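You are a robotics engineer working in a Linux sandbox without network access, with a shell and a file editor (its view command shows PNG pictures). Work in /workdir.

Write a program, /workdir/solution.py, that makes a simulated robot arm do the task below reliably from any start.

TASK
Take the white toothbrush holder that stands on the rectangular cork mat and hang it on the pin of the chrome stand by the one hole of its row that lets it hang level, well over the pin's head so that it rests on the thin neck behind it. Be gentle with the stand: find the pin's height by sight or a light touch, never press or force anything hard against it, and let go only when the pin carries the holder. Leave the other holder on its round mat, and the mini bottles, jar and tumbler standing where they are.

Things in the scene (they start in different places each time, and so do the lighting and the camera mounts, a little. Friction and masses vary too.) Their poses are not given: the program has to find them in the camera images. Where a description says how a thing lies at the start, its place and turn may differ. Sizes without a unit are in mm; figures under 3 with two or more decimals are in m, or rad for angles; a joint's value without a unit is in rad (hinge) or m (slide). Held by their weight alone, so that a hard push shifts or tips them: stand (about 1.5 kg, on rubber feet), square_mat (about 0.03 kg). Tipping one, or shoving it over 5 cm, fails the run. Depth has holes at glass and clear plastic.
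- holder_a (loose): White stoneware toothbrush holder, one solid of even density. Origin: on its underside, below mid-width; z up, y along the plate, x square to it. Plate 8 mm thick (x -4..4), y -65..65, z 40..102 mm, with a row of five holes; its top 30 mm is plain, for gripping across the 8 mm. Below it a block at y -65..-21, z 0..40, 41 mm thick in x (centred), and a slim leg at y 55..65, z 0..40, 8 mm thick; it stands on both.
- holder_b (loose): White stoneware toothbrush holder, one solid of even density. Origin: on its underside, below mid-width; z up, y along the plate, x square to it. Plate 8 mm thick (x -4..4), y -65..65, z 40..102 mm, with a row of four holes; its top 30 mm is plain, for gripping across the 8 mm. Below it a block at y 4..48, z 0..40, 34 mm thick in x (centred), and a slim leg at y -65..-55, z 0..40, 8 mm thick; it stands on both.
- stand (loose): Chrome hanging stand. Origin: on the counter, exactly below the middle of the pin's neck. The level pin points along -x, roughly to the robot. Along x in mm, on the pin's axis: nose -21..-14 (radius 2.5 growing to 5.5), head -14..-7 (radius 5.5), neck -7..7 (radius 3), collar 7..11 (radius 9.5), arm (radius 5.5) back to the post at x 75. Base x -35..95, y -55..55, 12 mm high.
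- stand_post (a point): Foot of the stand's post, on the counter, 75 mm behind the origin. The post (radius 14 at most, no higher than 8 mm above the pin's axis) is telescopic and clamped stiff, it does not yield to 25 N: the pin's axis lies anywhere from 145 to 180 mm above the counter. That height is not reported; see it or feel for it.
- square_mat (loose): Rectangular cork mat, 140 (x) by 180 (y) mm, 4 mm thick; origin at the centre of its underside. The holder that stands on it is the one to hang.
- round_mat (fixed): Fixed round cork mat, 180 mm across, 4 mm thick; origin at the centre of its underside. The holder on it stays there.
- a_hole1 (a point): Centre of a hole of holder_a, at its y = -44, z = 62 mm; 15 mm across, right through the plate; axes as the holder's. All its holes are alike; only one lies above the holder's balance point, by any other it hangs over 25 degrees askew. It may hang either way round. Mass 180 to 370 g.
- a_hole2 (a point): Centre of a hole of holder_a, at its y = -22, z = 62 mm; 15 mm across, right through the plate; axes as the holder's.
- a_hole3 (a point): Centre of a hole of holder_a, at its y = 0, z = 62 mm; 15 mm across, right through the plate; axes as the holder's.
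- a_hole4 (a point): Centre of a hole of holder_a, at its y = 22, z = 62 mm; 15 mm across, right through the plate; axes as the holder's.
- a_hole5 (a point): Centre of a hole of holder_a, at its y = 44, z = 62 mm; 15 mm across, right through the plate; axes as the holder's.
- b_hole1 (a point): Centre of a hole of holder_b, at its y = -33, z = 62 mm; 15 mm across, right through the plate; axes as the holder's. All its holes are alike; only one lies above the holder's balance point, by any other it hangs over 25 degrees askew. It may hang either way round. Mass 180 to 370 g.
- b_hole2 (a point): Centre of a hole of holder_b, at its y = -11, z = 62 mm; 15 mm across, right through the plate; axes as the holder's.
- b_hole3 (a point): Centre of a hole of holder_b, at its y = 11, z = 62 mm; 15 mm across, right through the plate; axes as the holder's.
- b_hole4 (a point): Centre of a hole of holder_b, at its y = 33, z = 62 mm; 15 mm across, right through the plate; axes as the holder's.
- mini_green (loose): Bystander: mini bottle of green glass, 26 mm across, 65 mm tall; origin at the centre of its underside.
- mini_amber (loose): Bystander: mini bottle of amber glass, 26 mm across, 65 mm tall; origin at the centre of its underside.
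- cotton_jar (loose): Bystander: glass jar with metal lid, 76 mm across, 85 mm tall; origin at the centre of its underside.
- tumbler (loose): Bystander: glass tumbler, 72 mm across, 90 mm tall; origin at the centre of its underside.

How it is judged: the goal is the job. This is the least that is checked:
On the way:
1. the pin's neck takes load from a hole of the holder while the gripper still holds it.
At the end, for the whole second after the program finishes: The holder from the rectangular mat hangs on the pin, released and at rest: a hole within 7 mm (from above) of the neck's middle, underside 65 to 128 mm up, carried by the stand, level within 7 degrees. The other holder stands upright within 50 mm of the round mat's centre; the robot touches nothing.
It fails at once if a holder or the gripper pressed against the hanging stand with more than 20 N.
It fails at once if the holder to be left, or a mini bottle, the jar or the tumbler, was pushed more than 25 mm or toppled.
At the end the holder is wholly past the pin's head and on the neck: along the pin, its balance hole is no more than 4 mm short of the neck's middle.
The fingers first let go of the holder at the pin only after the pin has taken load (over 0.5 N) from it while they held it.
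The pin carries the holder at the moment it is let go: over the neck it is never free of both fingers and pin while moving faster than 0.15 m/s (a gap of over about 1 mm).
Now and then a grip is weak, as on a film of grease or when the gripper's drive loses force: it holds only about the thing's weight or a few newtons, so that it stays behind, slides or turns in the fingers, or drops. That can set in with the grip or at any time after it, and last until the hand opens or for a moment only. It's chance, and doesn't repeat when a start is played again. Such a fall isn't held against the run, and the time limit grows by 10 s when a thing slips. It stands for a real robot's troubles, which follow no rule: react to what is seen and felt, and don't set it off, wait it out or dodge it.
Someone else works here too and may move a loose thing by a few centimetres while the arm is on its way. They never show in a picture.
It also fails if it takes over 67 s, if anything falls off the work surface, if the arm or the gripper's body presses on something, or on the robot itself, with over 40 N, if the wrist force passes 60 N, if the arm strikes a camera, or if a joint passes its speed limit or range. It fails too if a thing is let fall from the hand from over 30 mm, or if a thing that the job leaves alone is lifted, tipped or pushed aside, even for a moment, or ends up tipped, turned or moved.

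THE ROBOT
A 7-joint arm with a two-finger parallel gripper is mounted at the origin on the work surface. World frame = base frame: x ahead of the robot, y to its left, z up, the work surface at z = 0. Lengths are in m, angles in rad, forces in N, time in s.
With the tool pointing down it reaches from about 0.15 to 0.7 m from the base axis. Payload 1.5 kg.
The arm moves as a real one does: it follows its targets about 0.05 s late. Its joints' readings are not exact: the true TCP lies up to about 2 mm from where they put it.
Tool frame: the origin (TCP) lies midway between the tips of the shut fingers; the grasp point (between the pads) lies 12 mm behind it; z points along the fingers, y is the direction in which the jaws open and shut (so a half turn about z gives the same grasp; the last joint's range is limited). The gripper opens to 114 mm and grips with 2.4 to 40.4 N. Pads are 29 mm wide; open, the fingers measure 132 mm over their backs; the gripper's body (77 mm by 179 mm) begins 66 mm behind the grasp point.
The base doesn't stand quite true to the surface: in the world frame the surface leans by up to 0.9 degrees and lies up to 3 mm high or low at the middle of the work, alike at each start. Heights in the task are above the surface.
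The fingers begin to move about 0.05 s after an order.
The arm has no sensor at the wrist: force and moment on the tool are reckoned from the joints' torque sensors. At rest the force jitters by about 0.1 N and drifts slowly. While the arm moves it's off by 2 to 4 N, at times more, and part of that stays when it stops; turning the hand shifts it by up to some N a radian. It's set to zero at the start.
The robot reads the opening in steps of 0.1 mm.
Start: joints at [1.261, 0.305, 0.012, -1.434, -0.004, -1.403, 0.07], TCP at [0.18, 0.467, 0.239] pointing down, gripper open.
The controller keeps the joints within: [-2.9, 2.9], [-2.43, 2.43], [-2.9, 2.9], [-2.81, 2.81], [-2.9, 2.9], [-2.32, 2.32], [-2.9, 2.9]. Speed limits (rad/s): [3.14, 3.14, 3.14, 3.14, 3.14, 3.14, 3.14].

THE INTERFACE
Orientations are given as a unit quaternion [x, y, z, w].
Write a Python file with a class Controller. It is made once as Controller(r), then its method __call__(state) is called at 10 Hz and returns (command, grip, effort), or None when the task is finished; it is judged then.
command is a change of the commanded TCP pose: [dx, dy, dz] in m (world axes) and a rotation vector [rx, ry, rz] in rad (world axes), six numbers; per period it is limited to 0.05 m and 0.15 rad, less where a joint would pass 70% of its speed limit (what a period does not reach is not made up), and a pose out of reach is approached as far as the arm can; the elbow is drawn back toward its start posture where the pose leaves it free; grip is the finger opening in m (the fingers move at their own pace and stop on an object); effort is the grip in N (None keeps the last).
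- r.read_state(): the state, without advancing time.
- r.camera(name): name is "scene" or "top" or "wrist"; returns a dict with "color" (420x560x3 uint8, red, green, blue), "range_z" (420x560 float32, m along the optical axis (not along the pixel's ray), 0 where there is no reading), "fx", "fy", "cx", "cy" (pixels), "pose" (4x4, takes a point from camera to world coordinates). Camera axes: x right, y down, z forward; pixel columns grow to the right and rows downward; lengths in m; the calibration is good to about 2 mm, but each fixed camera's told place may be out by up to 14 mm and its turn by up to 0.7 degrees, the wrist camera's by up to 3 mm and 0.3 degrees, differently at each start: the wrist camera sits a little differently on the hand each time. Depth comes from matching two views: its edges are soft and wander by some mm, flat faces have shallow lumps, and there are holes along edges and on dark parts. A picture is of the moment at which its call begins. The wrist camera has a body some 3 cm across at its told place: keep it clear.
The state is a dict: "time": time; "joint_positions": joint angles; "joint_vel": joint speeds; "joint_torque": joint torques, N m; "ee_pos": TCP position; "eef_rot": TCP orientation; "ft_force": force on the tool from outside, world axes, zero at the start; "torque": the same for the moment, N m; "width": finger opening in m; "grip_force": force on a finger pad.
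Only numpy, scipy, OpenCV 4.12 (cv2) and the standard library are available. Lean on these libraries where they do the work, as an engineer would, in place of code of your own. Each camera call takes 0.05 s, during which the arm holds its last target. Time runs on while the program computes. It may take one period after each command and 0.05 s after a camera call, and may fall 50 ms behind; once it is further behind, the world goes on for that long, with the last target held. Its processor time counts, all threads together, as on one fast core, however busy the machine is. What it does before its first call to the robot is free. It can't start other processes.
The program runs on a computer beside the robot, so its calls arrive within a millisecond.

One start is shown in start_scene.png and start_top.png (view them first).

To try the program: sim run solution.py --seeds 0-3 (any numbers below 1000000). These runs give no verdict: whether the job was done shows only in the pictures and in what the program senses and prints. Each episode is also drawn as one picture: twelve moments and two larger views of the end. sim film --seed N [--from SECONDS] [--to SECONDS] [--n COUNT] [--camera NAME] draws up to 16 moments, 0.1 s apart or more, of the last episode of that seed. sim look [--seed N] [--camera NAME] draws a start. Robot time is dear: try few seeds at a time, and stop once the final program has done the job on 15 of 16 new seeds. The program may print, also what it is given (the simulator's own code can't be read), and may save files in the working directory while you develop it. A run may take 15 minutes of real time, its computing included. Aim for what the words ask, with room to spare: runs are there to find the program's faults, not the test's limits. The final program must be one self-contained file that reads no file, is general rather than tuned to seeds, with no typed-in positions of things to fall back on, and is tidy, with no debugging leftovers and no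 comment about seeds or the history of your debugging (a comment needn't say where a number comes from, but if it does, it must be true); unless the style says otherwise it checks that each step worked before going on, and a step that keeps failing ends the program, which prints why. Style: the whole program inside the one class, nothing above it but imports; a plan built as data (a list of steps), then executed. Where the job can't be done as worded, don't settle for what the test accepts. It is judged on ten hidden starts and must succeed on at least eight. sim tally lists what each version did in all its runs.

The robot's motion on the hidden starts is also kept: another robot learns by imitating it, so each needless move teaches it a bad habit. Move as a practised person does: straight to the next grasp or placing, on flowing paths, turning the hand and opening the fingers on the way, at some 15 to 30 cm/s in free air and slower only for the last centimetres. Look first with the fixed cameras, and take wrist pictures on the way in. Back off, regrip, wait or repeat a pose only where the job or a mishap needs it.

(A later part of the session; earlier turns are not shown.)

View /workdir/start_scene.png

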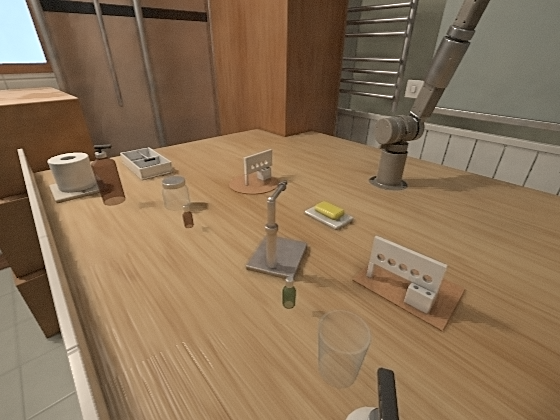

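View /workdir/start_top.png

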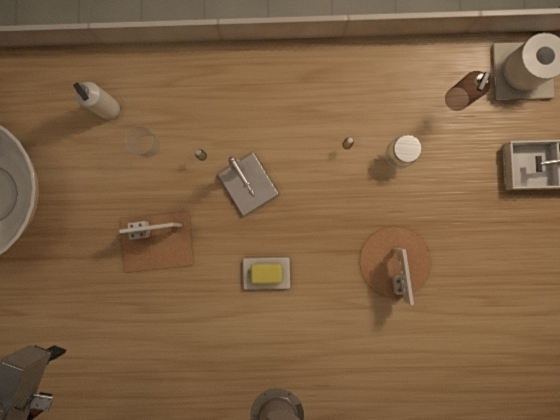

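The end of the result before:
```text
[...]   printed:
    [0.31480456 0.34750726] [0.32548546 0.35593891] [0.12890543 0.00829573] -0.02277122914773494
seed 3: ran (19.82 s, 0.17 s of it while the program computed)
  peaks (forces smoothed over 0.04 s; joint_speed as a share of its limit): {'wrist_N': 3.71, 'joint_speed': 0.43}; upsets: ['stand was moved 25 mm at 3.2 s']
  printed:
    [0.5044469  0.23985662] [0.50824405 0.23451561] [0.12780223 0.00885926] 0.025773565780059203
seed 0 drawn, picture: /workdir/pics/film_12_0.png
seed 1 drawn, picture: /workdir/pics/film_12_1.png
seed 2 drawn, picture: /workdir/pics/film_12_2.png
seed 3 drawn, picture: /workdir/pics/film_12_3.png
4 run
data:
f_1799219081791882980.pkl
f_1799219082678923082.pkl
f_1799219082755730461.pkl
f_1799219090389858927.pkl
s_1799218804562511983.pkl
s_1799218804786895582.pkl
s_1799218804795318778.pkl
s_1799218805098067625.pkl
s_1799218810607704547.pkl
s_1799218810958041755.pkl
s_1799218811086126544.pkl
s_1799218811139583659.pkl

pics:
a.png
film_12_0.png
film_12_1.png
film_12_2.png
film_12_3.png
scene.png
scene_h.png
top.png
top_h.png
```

```bash
cd /workdir; cat > t4.py <<'E'
import pickle,glob,cv2,numpy as np
np.set_printoptions(precision=2,suppress=True,linewidth=200)
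F=[pickle.load(open(f,'rb')) for f in sorted(glob.glob('data/f_*'))]
def dep(c,lo=.1,hi=.35):
    z=c['range_z'];a=cv2.applyColorMap(np.clip((z-lo)/(hi-lo)*255,0,255).astype(np.uint8),cv2.COLORMAP_TURBO);a[z==0]=0;return a
if __name__=='__main__':
  log,pics=F[0]
  for st,p,t in log:print('%.2f'%st['time'],t,p*1000,(st['ee_pos']-p)*1000,st['ft_force'],'%.4f %.1f'%(st['width'],st['grip_force']))
  print([(i,c['tag']) for i,c in enumerate(pics)])
  im=[c['color'][...,::-1] for c in pics[4:]];im+=[im[0]*0]*(-len(im)%6)
  cv2.imwrite('pics/a.png',cv2.resize(np.vstack([np.hstack(im[i:i+6]) for i in range(0,len(im),6)]),None,fx=.55,fy=.55,interpolation=cv2.INTER_AREA))
  cv2.imwrite('pics/b.png',np.vstack([np.hstack([f[1][-4]['color'][...,::-1],dep(f[1][-4]),[c for c in f[1] if c['tag']=='close'][0]['color'][...,::-1]]) for f in F]))
E
python3 t4.py
```

View /workdir/pics/a.png

View /workdir/pics/b.png

```text
0.00 in [178.35 464.9  236.38] [-0.91  0.63  0.13] [0. 0. 0.] 0.1142 0.0
0.27 in [181.05 463.01 236.  ] [-3.1   2.32  0.56] [-0.63  0.19  0.6 ] 0.1118 0.0
0.37 in [185.54 459.88 235.37] [-6.66  5.02  1.76] [-0.47 -0.89 -2.24] 0.1020 0.0
0.47 in [191.74 455.54 234.5 ] [-9.72  8.48  3.27] [-1.52 -1.43 -1.25] 0.0909 0.0
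0.62 in [199.6  450.05 233.39] [-7.88  8.76  3.78] [-1.32 -1.04 -1.93] 0.0740 0.0
0.72 in [209.03 443.47 232.06] [-11.42  10.67   4.03] [ 0.36 -1.74 -2.84] 0.0632 0.0
0.82 in [219.92 435.86 230.53] [-14.24  12.48   4.26] [ 0.1  -0.36 -1.71] 0.0604 0.0
0.92 in [232.17 427.31 228.81] [-15.82  13.66   4.59] [-0.23 -0.03 -2.23] 0.0601 0.0
1.07 in [245.62 417.92 226.92] [-15.52  13.61   4.98] [-0.9  -1.12 -1.47] 0.0600 0.0
1.17 in [260.14 407.78 224.88] [-20.7   17.23   4.99] [-0.87 -0.12 -2.27] 0.0600 0.0
1.27 in [275.57 397.   222.71] [-20.37  17.13   5.3 ] [ 0.31  0.85 -0.72] 0.0600 0.0
1.37 in [291.73 385.72 220.44] [-21.21  17.72   5.69] [-0.49  0.18 -1.17] 0.0600 0.0
1.52 in [308.45 374.04 218.09] [-22.92  16.59   6.69] [-2.6  -0.69 -2.31] 0.0600 0.0
1.62 in [325.55 362.1  215.68] [-24.96  20.59   8.26] [-0.8  -0.61 -2.13] 0.0600 0.0
1.72 in [342.84 350.02 213.25] [-23.38  18.14   8.49] [-1.02  0.06 -0.62] 0.0600 0.0
1.82 in [360.13 337.95 210.82] [-23.76  16.99   7.37] [-0.66 -0.88 -1.83] 0.0600 0.0
1.97 in [377.23 326.01 208.42] [-26.56  17.24   6.67] [-1.95  1.54 -1.99] 0.0600 0.0
2.07 in [393.95 314.33 206.07] [-26.17  18.41   6.58] [-0.42 -1.36 -1.52] 0.0600 0.0
2.17 in [410.12 303.04 203.8 ] [-23.55  14.93   6.44] [-1.5  -1.94 -1.05] 0.0600 0.0
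2.27 in [425.54 292.27 201.63] [-23.02  15.55   6.24] [-0.75 -1.12 -0.87] 0.0600 0.0
2.42 in [440.06 282.13 199.59] [-22.56  14.86   6.22] [-1.89  1.37 -1.64] 0.0600 0.0
2.52 in [453.52 272.73 197.69] [-21.5   15.95   5.95] [-0.44 -0.09 -0.66] 0.0600 0.0
2.62 in [465.76 264.18 195.97] [-17.72  10.95   5.67] [-2.12 -1.87 -1.95] 0.0600 0.0
2.72 in [476.66 256.58 194.44] [-15.71  10.96   5.36] [ 0.2  -0.03 -1.63] 0.0600 0.0
2.87 in [486.08 249.99 193.12] [-15.25  10.47   5.09] [-0.24 -1.77 -1.53] 0.0600 0.0
2.97 in [493.94 244.5  192.01] [-12.43  12.02   4.54] [-0.78 -0.28 -2.51] 0.0600 0.0
3.07 in [500.15 240.17 191.14] [-8.71  6.88  3.86] [-1.1  -0.12 -1.61] 0.0600 0.0
3.17 in [504.63 237.04 190.51] [-4.32  4.89  3.31] [-0.13 -1.32 -1.03] 0.0600 0.0
3.32 in [507.34 235.15 190.13] [-4.47  3.79  2.76] [-2.66 -2.43 -1.53] 0.0600 0.0
3.42 in [508.24 234.52 190.  ] [-0.02  5.56  2.28] [-0.4  -1.08 -1.35] 0.0600 0.0
3.52 in [508.24 234.52 190.  ] [2.05 1.8  2.  ] [-0.12 -0.42 -1.73] 0.0600 0.0
3.62 in [508.24 234.52 190.  ] [ 3.65 -0.92  2.04] [-0.57 -0.86 -2.28] 0.0600 0.0
3.72 in [508.24 234.52 190.  ] [3.   0.71 1.83] [-1.84 -0.64 -2.33] 0.0600 0.0
3.82 down [508.21 234.69 188.91] [2.44 2.09 2.82] [-0.75 -0.02 -1.12] 0.0600 0.0
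3.97 down [508.09 235.22 185.69] [2.56 2.25 6.  ] [-0.05  1.02 -1.54] 0.0600 0.0
4.07 down [507.91 236.08 180.49] [ 3.72  1.31 10.13] [-1.27 -0.67 -0.45] 0.0600 0.0
4.22 down [507.66 237.22 173.52] [ 2.74 -0.28 13.35] [ 0.1  -0.93 -0.07] 0.0600 0.0
4.32 down [507.36 238.6  165.09] [ 2.63 -1.02 14.96] [-1.43  0.04 -1.8 ] 0.0600 0.0
4.42 down [507.02 240.16 155.58] [ 3.02 -1.88 16.11] [-0.88  0.25 -0.4 ] 0.0600 0.0
4.57 down [506.66 241.83 145.39] [ 3.78 -2.67 17.32] [-0.42 -0.67 -0.84] 0.0600 0.0
4.67 down [506.29 243.54 134.98] [ 3.91 -2.81 17.23] [-0.14 -0.91 -1.96] 0.0600 0.0
4.77 down [505.92 245.21 124.79] [ 3.53 -2.46 16.81] [-1.62 -0.09 -0.44] 0.0600 0.0
4.92 down [505.58 246.77 115.28] [ 3.11 -0.72 16.64] [-0.24 -2.03 -0.89] 0.0600 0.0
5.02 down [505.28 248.15 106.85] [ 3.15 -0.27 14.72] [ 0.75 -0.98 -1.46] 0.0600 0.0
5.12 down [505.04 249.29  99.89] [ 2.76 -0.21 12.54] [-0.04 -0.5  -1.6 ] 0.0600 0.0
5.27 down [504.85 250.15  94.68] [ 1.58 -1.08 10.68] [-1.35 -0.08 -1.71] 0.0600 0.0
5.37 down [504.74 250.68  91.46] [ 2.58 -0.22  7.5 ] [-0.45 -1.06 -1.07] 0.0600 0.0
5.47 down [504.7  250.85  90.37] [3.   1.01 4.35] [ 0.11 -0.83 -0.73] 0.0600 0.0
5.62 down [504.7  250.85  90.37] [2.37 1.12 2.55] [ 0.93 -0.78 -1.92] 0.0600 0.0
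5.72 down [504.7  250.85  90.37] [2.17 1.71 2.04] [ 1.31 -0.26 -1.07] 0.0600 0.0
5.82 down [504.7  250.85  90.37] [2.02 2.26 1.94] [ 1.51 -0.91 -0.54] 0.0600 0.0
5.92 close [504.7  250.85  90.37] [2.04 2.11 1.82] [ 0.39 -0.83 -1.96] 0.0600 0.0
6.07 close [504.7  250.85  90.37] [2.25 1.65 1.7 ] [ 0.45  0.25 -1.12] 0.0575 0.0
6.17 close [504.7  250.85  90.37] [2.34 1.39 1.59] [ 0.35  0.68 -0.46] 0.0477 0.0
6.27 close [504.7  250.85  90.37] [2.4  1.2  1.49] [ 0.35  0.35 -0.42] 0.0366 0.0
6.37 close [504.7  250.85  90.37] [2.36 1.07 1.39] [ 0.3   0.33 -0.59] 0.0254 0.0
6.47 close [504.7  250.85  90.37] [2.32 0.99 1.3 ] [ 0.45  0.39 -0.21] 0.0141 0.0
6.57 close [504.7  250.85  90.37] [1.25 0.65 1.17] [-0.59  0.67  0.59] 0.0079 35.0
6.67 close [504.7  250.85  90.37] [1.26 0.65 1.17] [-0.4   0.9   0.84] 0.0079 35.0
6.77 close [504.7  250.85  90.37] [1.26 0.64 1.16] [-0.42  0.96  1.06] 0.0079 35.0
6.87 close [504.7  250.85  90.37] [1.31 0.64 1.15] [-1.49  0.81  2.1 ] 0.0079 35.0
6.97 lift [504.7  250.85  91.9 ] [ 1.36  0.65 -0.38] [-2.13  0.74  2.84] 0.0079 35.0
7.12 lift [504.7  250.85  96.41] [ 1.61  0.71 -4.82] [-0.98 -0.88 -2.41] 0.0079 35.0
7.22 lift [504.7  250.85 103.71] [  2.41   0.98 -10.81] [ 2.05  0.65 -5.36] 0.0079 35.0
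7.32 lift [504.7  250.85 113.47] [ -1.28  -1.01 -14.87] [-1.42 -0.66 -4.88] 0.0079 35.0
7.42 lift [504.7  250.85 125.28] [  0.92   0.01 -16.77] [-0.89 -1.16 -5.02] 0.0079 35.0
7.57 lift [504.7  250.85 138.61] [  1.54   0.73 -17.93] [ 0.6  -1.77 -5.27] 0.0079 35.0
7.67 lift [504.7  250.85 152.89] [  0.85   0.17 -19.32] [ 0.18  0.42 -3.02] 0.0079 35.0
7.77 lift [504.7  250.85 167.48] [  3.26   1.55 -19.21] [-0.25 -0.83 -6.1 ] 0.0079 35.0
7.87 lift [504.7  250.85 181.76] [  1.88   0.8  -19.06] [ 0.55 -0.08 -4.64] 0.0079 35.0
7.97 lift [504.7  250.85 195.09] [  1.41   0.48 -17.89] [ 0.1  -0.93 -5.55] 0.0079 35.0
8.12 lift [504.7  250.85 206.9 ] [  2.94   1.48 -16.76] [ 0.01 -0.39 -5.6 ] 0.0079 35.0
8.22 lift [504.7  250.85 216.67] [  1.17   0.5  -13.57] [-0.5   0.15 -5.21] 0.0079 35.0
8.32 lift [504.7  250.85 223.96] [ 2.18  0.92 -9.73] [-0.62 -1.53 -4.09] 0.0079 35.0
8.42 lift [504.7  250.85 228.47] [ 3.6   1.78 -5.55] [-0.49 -1.06 -5.46] 0.0079 35.0
8.52 lift [504.7  250.85 230.  ] [ 2.43  1.11 -1.31] [ 0.15 -0.11 -5.99] 0.0079 35.0
8.67 lift [504.7  250.85 230.  ] [1.69 0.7  1.15] [ 0.26  0.49 -5.67] 0.0079 35.0
8.77 lift [504.7  250.85 230.  ] [2.04 0.88 1.84] [-0.37  0.56 -4.8 ] 0.0079 35.0
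8.87 lift [504.7  250.85 230.  ] [2.51 1.17 1.82] [-0.66  0.28 -5.17] 0.0079 35.0
8.97 carry [504.77 249.83 230.  ] [2.7  2.34 1.81] [-0.27  0.45 -4.83] 0.0079 35.0
9.12 carry [504.99 246.77 230.  ] [2.52 5.18 2.14] [-0.31  0.23 -4.43] 0.0079 35.0
9.22 carry [505.36 241.72 230.  ] [2.92 8.69 3.27] [-1.58 -0.53 -3.8 ] 0.0079 35.0
9.37 carry [505.86 234.77 230.  ] [ 3.47 11.13  3.63] [-0.38 -1.08 -5.48] 0.0079 35.0
9.47 carry [506.49 226.02 230.  ] [ 1.79 14.49  2.9 ] [-1.18 -0.41 -3.99] 0.0079 35.0
9.57 carry [507.24 215.61 230.  ] [ 1.59 16.88  2.54] [ 0.73  0.19 -5.26] 0.0079 35.0
9.72 carry [508.1  203.71 230.  ] [ 0.84 15.61  2.13] [ 0.11 -0.76 -3.97] 0.0079 35.0
9.82 carry [509.05 190.49 230.  ] [ 0.74 21.01  2.16] [-0.34  0.28 -4.34] 0.0079 35.0
9.92 carry [510.08 176.18 230.  ] [ 1.2  23.3   2.25] [-1.15  0.39 -4.01] 0.0079 35.0
10.07 carry [511.18 161.   230.  ] [ 0.77 20.92  2.16] [-1.28  1.1  -5.59] 0.0079 35.0
10.17 carry [512.32 145.18 230.  ] [ 0.84 27.92  2.12] [-1.05  2.63 -4.37] 0.0079 35.0
10.27 carry [513.49 128.98 230.  ] [ 0.4  25.7   2.25] [ 0.19 -1.14 -4.51] 0.0079 35.0
10.42 carry [514.67 112.65 230.  ] [ 1.11 21.74  2.42] [-2.04 -0.72 -4.02] 0.0079 35.0
10.52 carry [515.83  96.45 230.  ] [ 1.07 29.7   2.1 ] [-0.21  3.74 -4.79] 0.0079 35.0
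10.62 carry [516.97  80.63 230.  ] [ 0.69 25.73  2.25] [-0.11 -1.28 -4.06] 0.0079 35.0
10.77 carry [518.07  65.45 230.  ] [ 0.62 20.88  2.49] [-0.57 -1.43 -3.77] 0.0079 35.0
10.87 carry [519.1   51.14 230.  ] [ 1.46 27.67  2.  ] [ 0.21  1.4  -4.19] 0.0079 35.0
10.97 carry [520.05  37.93 230.  ] [ 1.57 22.42  2.22] [-0.28 -0.37 -4.22] 0.0079 35.0
11.12 carry [520.91  26.02 230.  ] [ 0.15 16.97  2.39] [-0.73 -0.96 -3.89] 0.0079 35.0
11.22 carry [521.66  15.61 230.  ] [ 1.29 22.09  2.16] [-1.29  0.92 -3.93] 0.0079 35.0
11.32 carry [522.29   6.86 230.  ] [ 1.69 16.14  2.29] [-0.59 -0.28 -4.65] 0.0079 35.0
11.47 carry [522.8   -0.09 230.  ] [-0.78 11.12  2.15] [-1.16 -0.6  -6.51] 0.0079 35.0
11.57 carry [523.16  -5.14 230.  ] [ 0.2  14.    2.52] [-2.03  3.39 -5.09] 0.0079 35.0
11.67 carry [523.38  -8.2  230.  ] [1.7  7.07 3.09] [-0.74 -0.53 -5.19] 0.0079 35.0
11.82 carry [523.46  -9.22 230.  ] [1.47 3.19 2.75] [-1.12  0.   -4.82] 0.0079 35.0
11.92 carry [523.46  -9.22 230.  ] [1.14 3.74 2.32] [-0.36  1.63 -5.04] 0.0079 35.0
12.02 carry [523.46  -9.22 230.  ] [1.47 1.02 2.2 ] [-1.51 -0.35 -4.23] 0.0079 35.0
12.12 carry [523.46  -9.22 230.  ] [ 1.65 -0.23  2.07] [-0.2  -0.52 -4.53] 0.0079 35.0
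12.22 carry [523.46  -9.22 230.  ] [ 1.93 -0.18  2.03] [-0.86 -0.12 -4.87] 0.0079 35.0
12.32 near [524.02  -9.04 229.23] [1.6  0.51 2.77] [-0.56 -1.05 -4.98] 0.0079 35.0
12.47 near [525.68  -8.5  226.99] [0.21 2.44 4.75] [-1.25 -0.57 -4.91] 0.0079 35.0
12.57 near [528.33  -7.64 223.41] [-1.45  1.05  6.81] [ 0.69  0.42 -4.65] 0.0079 35.0
12.72 near [531.78  -6.52 218.75] [-2.09 -0.07  8.69] [-1.44 -1.21 -3.95] 0.0079 35.0
12.82 near [535.79  -5.21 213.32] [-3.78 -0.61  9.53] [-1.76  0.17 -3.84] 0.0079 35.0
12.92 near [540.1   -3.81 207.5 ] [-3.82 -0.88 10.2 ] [ 0.33 -1.24 -4.88] 0.0079 35.0
13.07 near [544.41  -2.41 201.68] [-2.84 -1.48 11.02] [-0.79 -0.65 -3.41] 0.0079 35.0
13.17 near [548.42  -1.11 196.25] [-4.54 -1.82  9.98] [-1.92  0.15 -3.21] 0.0079 35.0
13.27 near [551.87   0.01 191.59] [-3.07 -1.22  8.78] [-2.26 -0.17 -4.85] 0.0079 35.0
13.42 near [554.51   0.87 188.01] [-2.75 -1.5   8.15] [-1.86 -1.41 -3.07] 0.0079 35.0
13.52 near [556.17   1.41 185.77] [-0.05 -0.69  5.62] [-0.69  0.49 -4.68] 0.0079 35.0
13.62 near [556.74   1.59 185.  ] [1.9  0.66 3.67] [-0.13 -0.1  -4.56] 0.0079 35.0
13.77 near [556.74   1.59 185.  ] [1.45 0.75 2.39] [-1.54 -0.7  -2.63] 0.0079 35.0
13.87 near [556.74   1.59 185.  ] [1.97 1.2  2.04] [-0.14 -0.25 -3.97] 0.0079 35.0
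13.97 near [556.74   1.59 185.  ] [2.2  1.37 2.03] [-0.76 -0.15 -3.48] 0.0079 35.0
14.07 near [556.74   1.59 185.  ] [2.33 1.63 2.02] [-1.22  0.23 -3.99] 0.0079 35.0
14.17 near [556.74   1.59 185.  ] [2.42 1.86 2.01] [-1.32  0.79 -4.09] 0.0079 35.0
14.27 slow [555.74   1.59 185.  ] [3.49 2.07 1.99] [-1.15  0.25 -4.41] 0.0079 35.0
14.52 slow [554.74   1.59 185.  ] [4.65 1.42 2.  ] [-1.42  0.   -4.34] 0.0079 35.0
14.62 slow [553.74   1.59 185.  ] [6.04 1.26 1.57] [-1.88 -1.01 -4.83] 0.0079 35.0
14.72 slow [552.74   1.59 185.  ] [6.49 1.23 0.45] [-1.66 -0.09 -4.17] 0.0079 35.0
14.82 slow [551.74   1.59 185.  ] [4.66 1.02 0.67] [-0.15 -1.88 -4.35] 0.0079 35.0
14.92 slow [550.74   1.59 185.  ] [3.47 0.87 1.2 ] [-0.8  -0.78 -4.56] 0.0079 35.0
15.02 slow [549.74   1.59 185.  ] [3.41 0.85 1.63] [-1.42 -0.99 -4.91] 0.0079 35.0
15.12 slow [548.74   1.59 185.  ] [3.78 0.79 1.92] [-0.06 -1.88 -4.68] 0.0079 35.0
15.22 slow [547.74   1.59 185.  ] [3.75 0.74 2.03] [ 0.04 -1.22 -3.31] 0.0079 35.0
15.32 slow [546.74   1.59 185.  ] [3.77 0.84 2.06] [-0.73 -0.05 -3.62] 0.0079 35.0
15.42 slow [545.74   1.59 185.  ] [3.79 0.82 2.05] [ 0.26 -1.61 -4.47] 0.0079 35.0
15.52 slow [544.74   1.59 185.  ] [3.81 0.91 2.03] [ 0.91 -0.74 -5.21] 0.0079 35.0
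15.62 slow [543.74   1.59 185.  ] [3.82 0.87 2.02] [ 0.29  0.02 -3.31] 0.0079 35.0
15.72 slow [542.74   1.59 185.  ] [3.84 0.98 2.01] [ 2.01 -0.67 -4.51] 0.0079 35.0
15.82 slow [541.74   1.59 185.  ] [3.83 1.15 2.  ] [ 1.66 -1.49 -2.53] 0.0079 35.0
15.92 slow [541.74   1.59 185.  ] [2.81 1.03 2.02] [ 0.4  -1.06 -3.37] 0.0079 35.0
16.02 slow [541.74   1.59 185.  ] [1.95 1.04 2.08] [-0.17 -1.43 -4.09] 0.0079 35.0
16.12 slow [541.74   1.59 185.  ] [2.45 1.1  2.08] [-0.46 -1.51 -4.26] 0.0079 35.0
16.22 slow [541.74   1.59 185.  ] [2.47 1.09 2.07] [-0.67 -1.52 -3.96] 0.0079 35.0
16.32 slow [541.74   1.59 185.  ] [2.48 1.1  2.07] [-0.55 -1.5  -3.78] 0.0079 35.0
16.42 slow [541.74   1.59 184.6 ] [2.48 1.1  2.47] [-0.69 -1.61 -3.56] 0.0079 35.0
16.52 slow [541.74   1.59 184.2 ] [2.41 1.08 2.77] [-0.77 -1.17 -3.56] 0.0079 35.0
16.62 slow [541.74   1.59 183.8 ] [2.07 1.07 2.83] [-0.98 -0.54 -4.64] 0.0079 35.0
16.72 slow [541.74   1.59 183.4 ] [2.16 1.08 2.95] [-0.99 -1.2  -4.59] 0.0079 35.0
16.82 slow [541.74   1.59 183.  ] [2.19 1.07 3.07] [-1.88 -1.13 -5.1 ] 0.0079 35.0
16.92 slow [541.74   1.59 182.6 ] [2.23 1.09 3.2 ] [-2.12 -0.22 -4.34] 0.0079 35.0
17.02 slow [541.74   1.59 182.2 ] [2.26 0.95 3.34] [-1.21 -0.05 -4.02] 0.0079 35.0
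17.12 slow [541.74   1.59 181.8 ] [2.27 0.97 3.46] [-0.46 -0.15 -3.32] 0.0079 35.0
17.22 slow [541.74   1.59 181.4 ] [2.3  0.99 3.59] [ 0.08  0.67 -3.08] 0.0079 35.0
17.32 slow [541.74   1.59 181.  ] [2.34 1.32 3.69] [-0.2   0.3  -3.25] 0.0079 35.0
17.42 slow [541.74   1.59 180.6 ] [2.35 1.41 3.82] [-1.12  0.58 -2.84] 0.0079 35.0
17.52 slow [541.74   1.59 180.2 ] [2.37 1.39 3.94] [-0.39  0.26 -3.93] 0.0079 35.0
17.62 slow [541.74   1.59 179.8 ] [2.37 1.14 3.84] [-0.11  0.09 -3.36] 0.0079 35.0
17.72 slow [541.74   1.59 179.4 ] [2.33 1.08 3.38] [-0.02  0.24 -3.39] 0.0079 35.0
17.82 slow [541.74   1.59 179.  ] [2.33 1.03 3.02] [ 0.41 -0.17 -3.6 ] 0.0079 35.0
17.92 slow [541.74   1.59 179.  ] [2.33 1.01 2.4 ] [ 0.19  0.29 -3.32] 0.0079 35.0
18.02 slow [541.74   1.59 179.  ] [2.29 1.02 2.05] [-0.2  -0.04 -3.39] 0.0079 35.0
18.12 slow [541.74   1.59 179.  ] [2.32 1.03 2.02] [-0.02 -0.43 -3.25] 0.0079 35.0
18.22 slow [541.74   1.59 179.  ] [2.34 1.05 2.01] [ 0.44 -0.96 -3.14] 0.0079 35.0
18.32 slow [541.74   1.59 179.  ] [2.35 1.02 2.01] [ 0.78 -1.03 -3.1 ] 0.0079 35.0
[(0, ''), (1, 'in'), (2, 'in'), (3, 'in'), (4, 'in'), (5, 'in'), (6, 'in'), (7, 'in'), (8, 'in'), (9, 'down'), (10, 'down'), (11, 'down'), (12, 'down'), (13, 'down'), (14, 'down'), (15, 'close'), (16, 'lift'), (17, 'lift'), (18, 'lift'), (19, 'lift'), (20, 'carry'), (21, 'carry'), (22, 'carry'), (23, 'carry'), (24, 'carry'), (25, 'carry'), (26, 'carry'), (27, 'carry'), (28, 'carry'), (29, 'near'), (30, 'near'), (31, 'near'), (32, 'near'), (33, 'near'), (34, 'near'), (35, 'near'), (36, 'slow')]
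```

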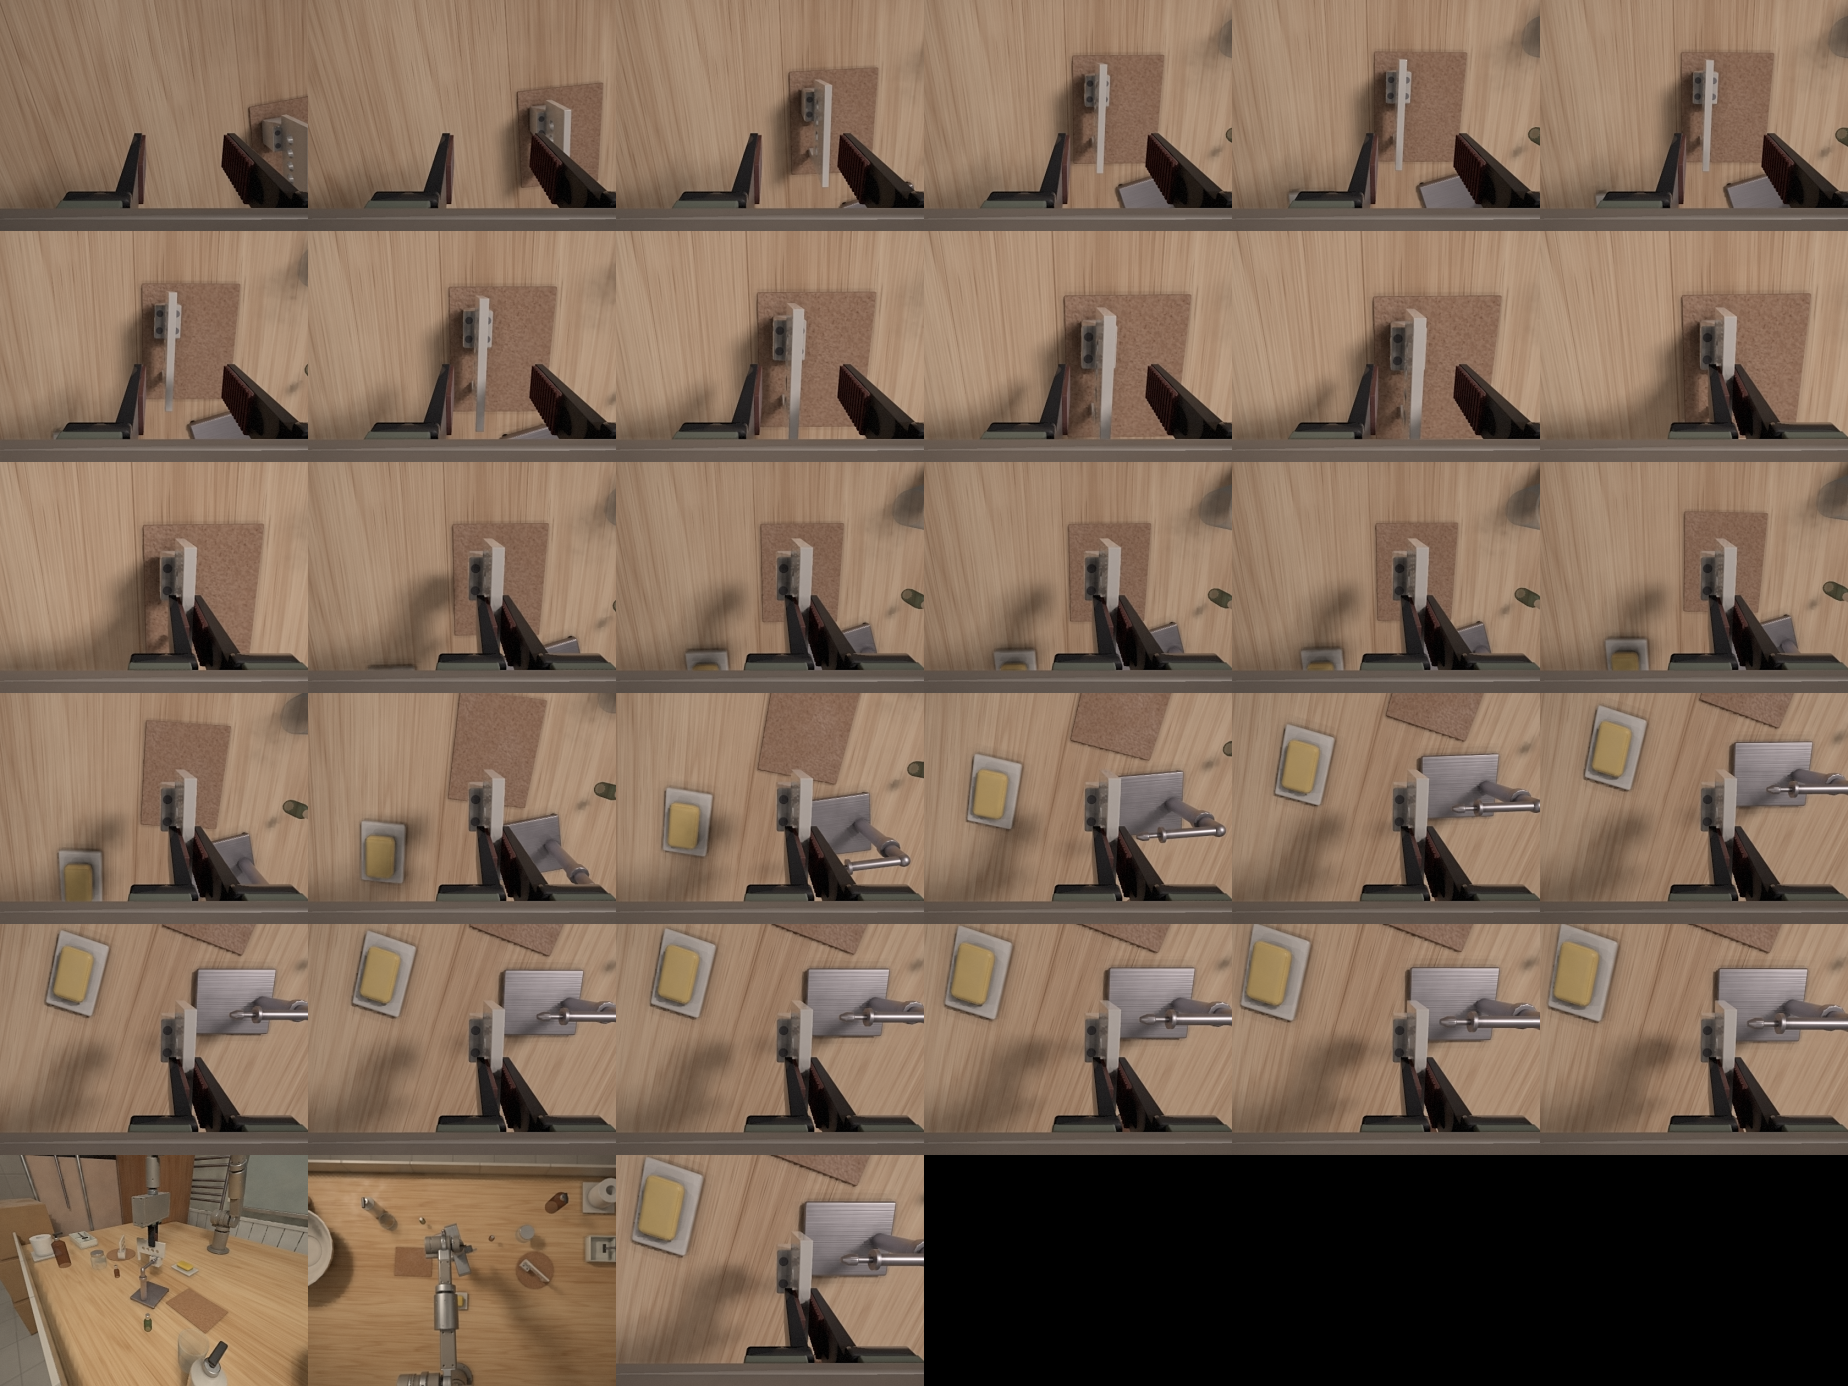

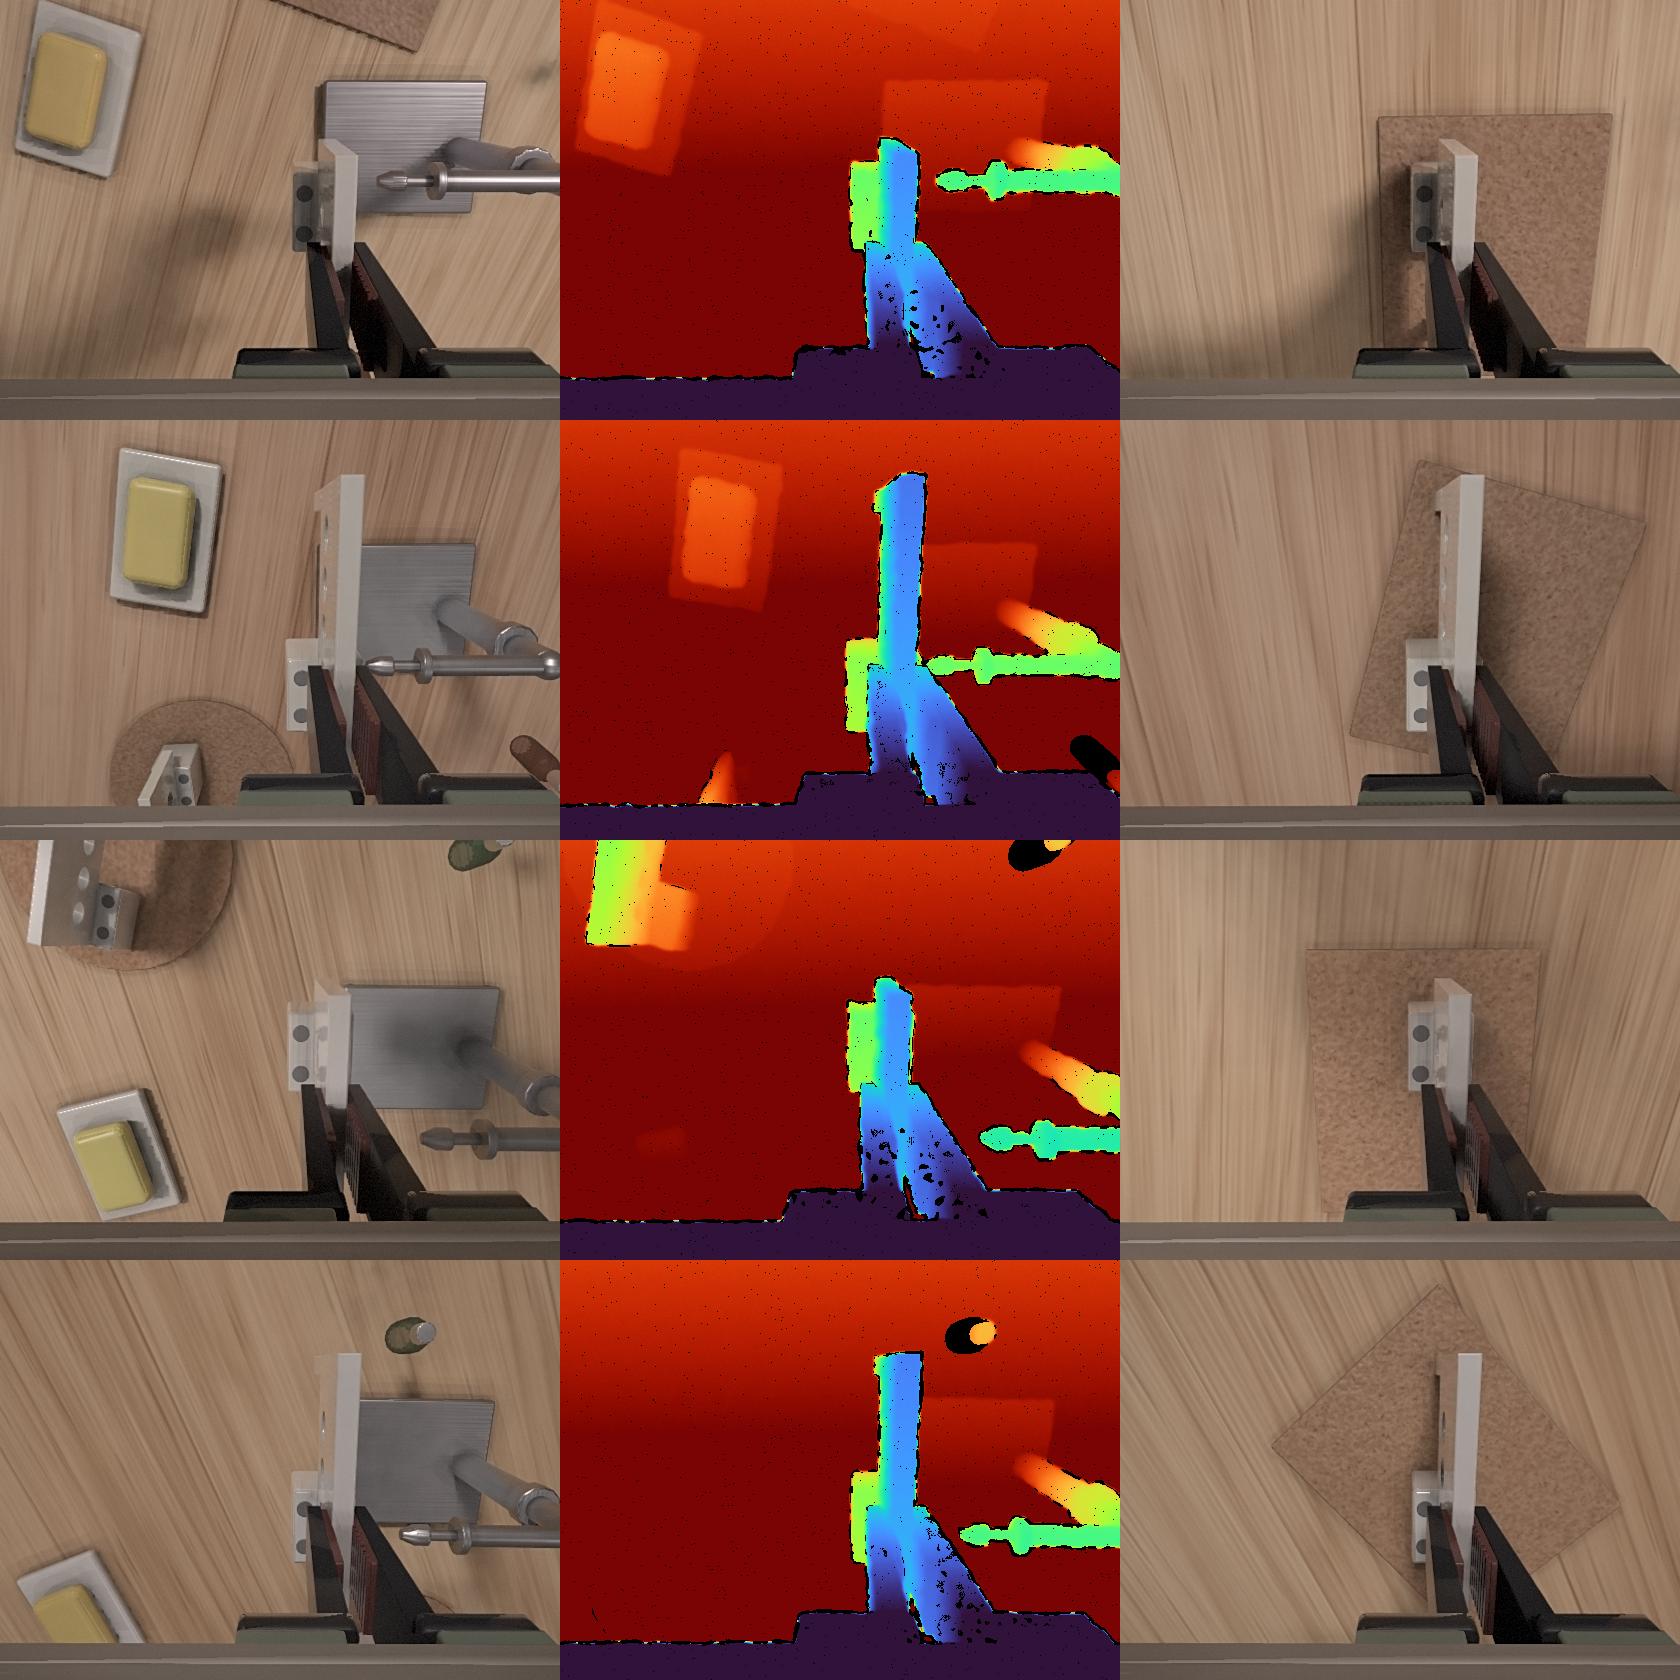

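```bash
cd /workdir; cat > t5.py <<'E'
from t4 import *
rows=[]
for f,(y,x) in zip(F,[(130,280),(190,280),(240,280),(220,280)]):
    c=f[1][-4];a=c['color'][y:y+100,x:x+280,::-1];d=dep(c,.13,.23)[y:y+100,x:x+280]
    rows.append(np.hstack([cv2.resize(i,None,fx=3.4,fy=3.4,interpolation=cv2.INTER_NEAREST) for i in(a,d)]))
cv2.imwrite('pics/a.png',np.vstack(rows))
z=F[0][1][-4]['range_z']*1000
print(z[163:200,470:540:8].round(1));print(z[140:165,335:350:2].round(1));print(z[200,315:365].round(1))
E
python3 t5.py
```

View /workdir/pics/a.png

```text
[[291.5 276.  263.4 255.5 242.9 234.1 232.9 228.9 222.2]
 [292.  276.9 264.  255.3 240.9 234.8 231.3 228.4 222.9]
 [292.4 276.8 262.3 254.2 241.3 233.8 232.4 227.3 222.5]
 [294.9 277.6 263.3 254.9 240.1 233.3 234.2 225.5 221. ]
 [290.4 277.7 263.7 255.  239.2 234.7 233.1 224.6 218.9]
 [  0.  269.3 260.1 251.4 231.7 233.1 227.5 220.4 217.5]
 [  0.    0.  243.8 244.1 219.7 229.1 219.1 213.2 215.5]
 [208.4   0.    0.  228.8 210.2 223.7 211.3 207.3 211.3]
 [202.9 206.6 205.  214.  205.9 214.9 204.1 204.6 206.3]
 [202.1 203.2 202.2 205.7 202.6 209.3 202.8 202.6 203. ]
 [201.3 201.3 201.2 202.8 202.1 205.1 200.9 202.5 201.3]
 [201.  200.7 200.8 201.3 201.2 202.5 202.5 201.1 202.5]
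 [201.7 200.7 201.8 199.4 201.2 201.6 201.6 200.8 202. ]
 [200.4 201.2 200.2 198.9 201.6 202.  199.8 200.9 201.3]
 [200.3 200.2 200.2 201.2 200.7 199.7 200.9 200.5 201. ]
 [201.  199.6 201.4 201.7 201.  200.9 200.3 200.9 200.1]
 [199.9 200.5 200.6 199.  199.6 200.8 200.2 201.  200. ]
 [200.7 200.4 201.6 200.4 199.2 200.7 201.6 200.  200.2]
 [199.6 198.6 198.5 200.5 200.7 200.3 199.1 200.2 200.3]
 [200.6 201.  200.9 200.  200.  200.9 200.9 200.3 200.1]
 [201.3 199.  200.4 201.1 199.7 199.9 200.4 200.7 199.5]
 [200.4 200.4 200.6 199.6 201.7 199.5 200.3 200.7 199.7]
 [201.6 201.8 201.1 200.9 201.1 201.8 201.3 200.2 201. ]
 [202.1 201.2 200.5 200.9 200.6 200.8 201.5 200.9 201.7]
 [201.2 203.4 201.3 201.7 201.2 203.3 201.5 201.8 200.6]
 [203.5 202.9 199.5 201.7 202.  203.  202.1 202.4 203.3]
 [209.5 208.2 201.  202.1 202.3 204.6 202.8 203.1 203.2]
 [230.  227.7 202.2 205.2 205.5 213.2 209.6 208.7 212.8]
 [  0.    0.  210.2   0.  220.2   0.  220.2   0.  241. ]
 [306.8   0.    0.    0.    0.    0.  245.9 236.  288.8]
 [333.4 341.9   0.  307.1 312.4   0.    0.    0.  331.5]
 [344.4 354.8   0.  343.5 348.  353.7 319.5   0.  352.6]
 [344.5 356.8 353.2 355.7 356.5 356.7 345.6 329.8 357. ]
 [346.2 356.9 358.3 357.2 357.3 357.4 355.5 349.4 357.9]
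 [346.2 357.4 358.  358.4 358.3 358.2 356.9 354.7 357.6]
 [346.3 359.3 357.7 357.6 357.1 357.1 358.4 357.  358.8]
 [346.  358.  358.1 358.9 356.6 358.1 357.6 357.5 358.9]]
[[207.6   0.    0.    0.  331.5 331.8 331.2 333.1]
 [193.6 203.8   0.    0.  324.6 331.5 332.4 333.1]
 [187.3 189.2 198.6   0.  292.6 329.1 331.9 331.8]
 [184.1 180.6 183.7 195.1   0.  309.5 332.  332.5]
 [180.1 177.8 176.4 178.2   0.    0.  318.3 331.8]
 [176.9 174.1 172.4 171.7 175.8   0.    0.  322. ]
 [172.6 169.1 167.2 167.2 167.5 177.4   0.  285.4]
 [168.5 166.  163.9 164.3 164.4 165.2   0.    0. ]
 [165.  162.3 160.5 159.8 160.  161.4 164.7   0. ]
 [160.8 158.1 157.5 157.  157.2 157.  157.8 162.9]
 [156.9 155.4 153.8 152.4 153.8 154.4 154.  155.8]
 [154.  152.4 151.6 149.3 148.8 150.1 152.  152.1]
 [151.5 150.4 148.5 147.1 148.6 147.9 151.3 149.4]
 [149.  148.6 145.7 146.7 146.2 146.1 147.8 147.6]
 [148.3 145.6 144.4 145.5 144.9 146.  144.8 145.1]
 [147.4 145.7 143.9 145.8 145.3 144.5 144.9 145. ]
 [147.1 145.1 143.2 144.8 144.3 144.5 145.  145.3]
 [147.4 144.5 144.4 145.3 144.9 144.5 144.3 144.4]
 [146.9 144.  145.4 142.7 144.5 145.  145.1 144.2]
 [147.4 147.2 144.4 144.1 144.5 144.8 145.2 144.7]
 [146.5 145.7 144.2 145.2 144.2 144.6 144.7 146.3]
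 [146.1 145.  143.6 144.4 144.8 145.3 144.5 145.5]
 [145.7 144.6 145.5 145.8 144.9 143.8 144.2 144.7]
 [146.4 145.4 144.9 145.  144.4 144.5 145.2 145.1]
 [145.4 145.3 144.3 145.3 145.4 144.4 145.3 145.4]]
[212.  211.2 207.7 203.1 200.7 198.2 194.5 190.3 185.1 180.2 175.9 173.  168.3 165.8 163.7 160.2 155.8 153.  150.8 149.8 147.9 149.3 148.6 148.2 148.9 147.6 147.1 148.6 148.1 148.6 147.8 148.4 147.8
 148.1 147.8 148.6 148.7 148.4 149.2 151.4 161.5 184.    0.    0.  324.8 342.6 344.4 345.2 345.1 344.2]
```

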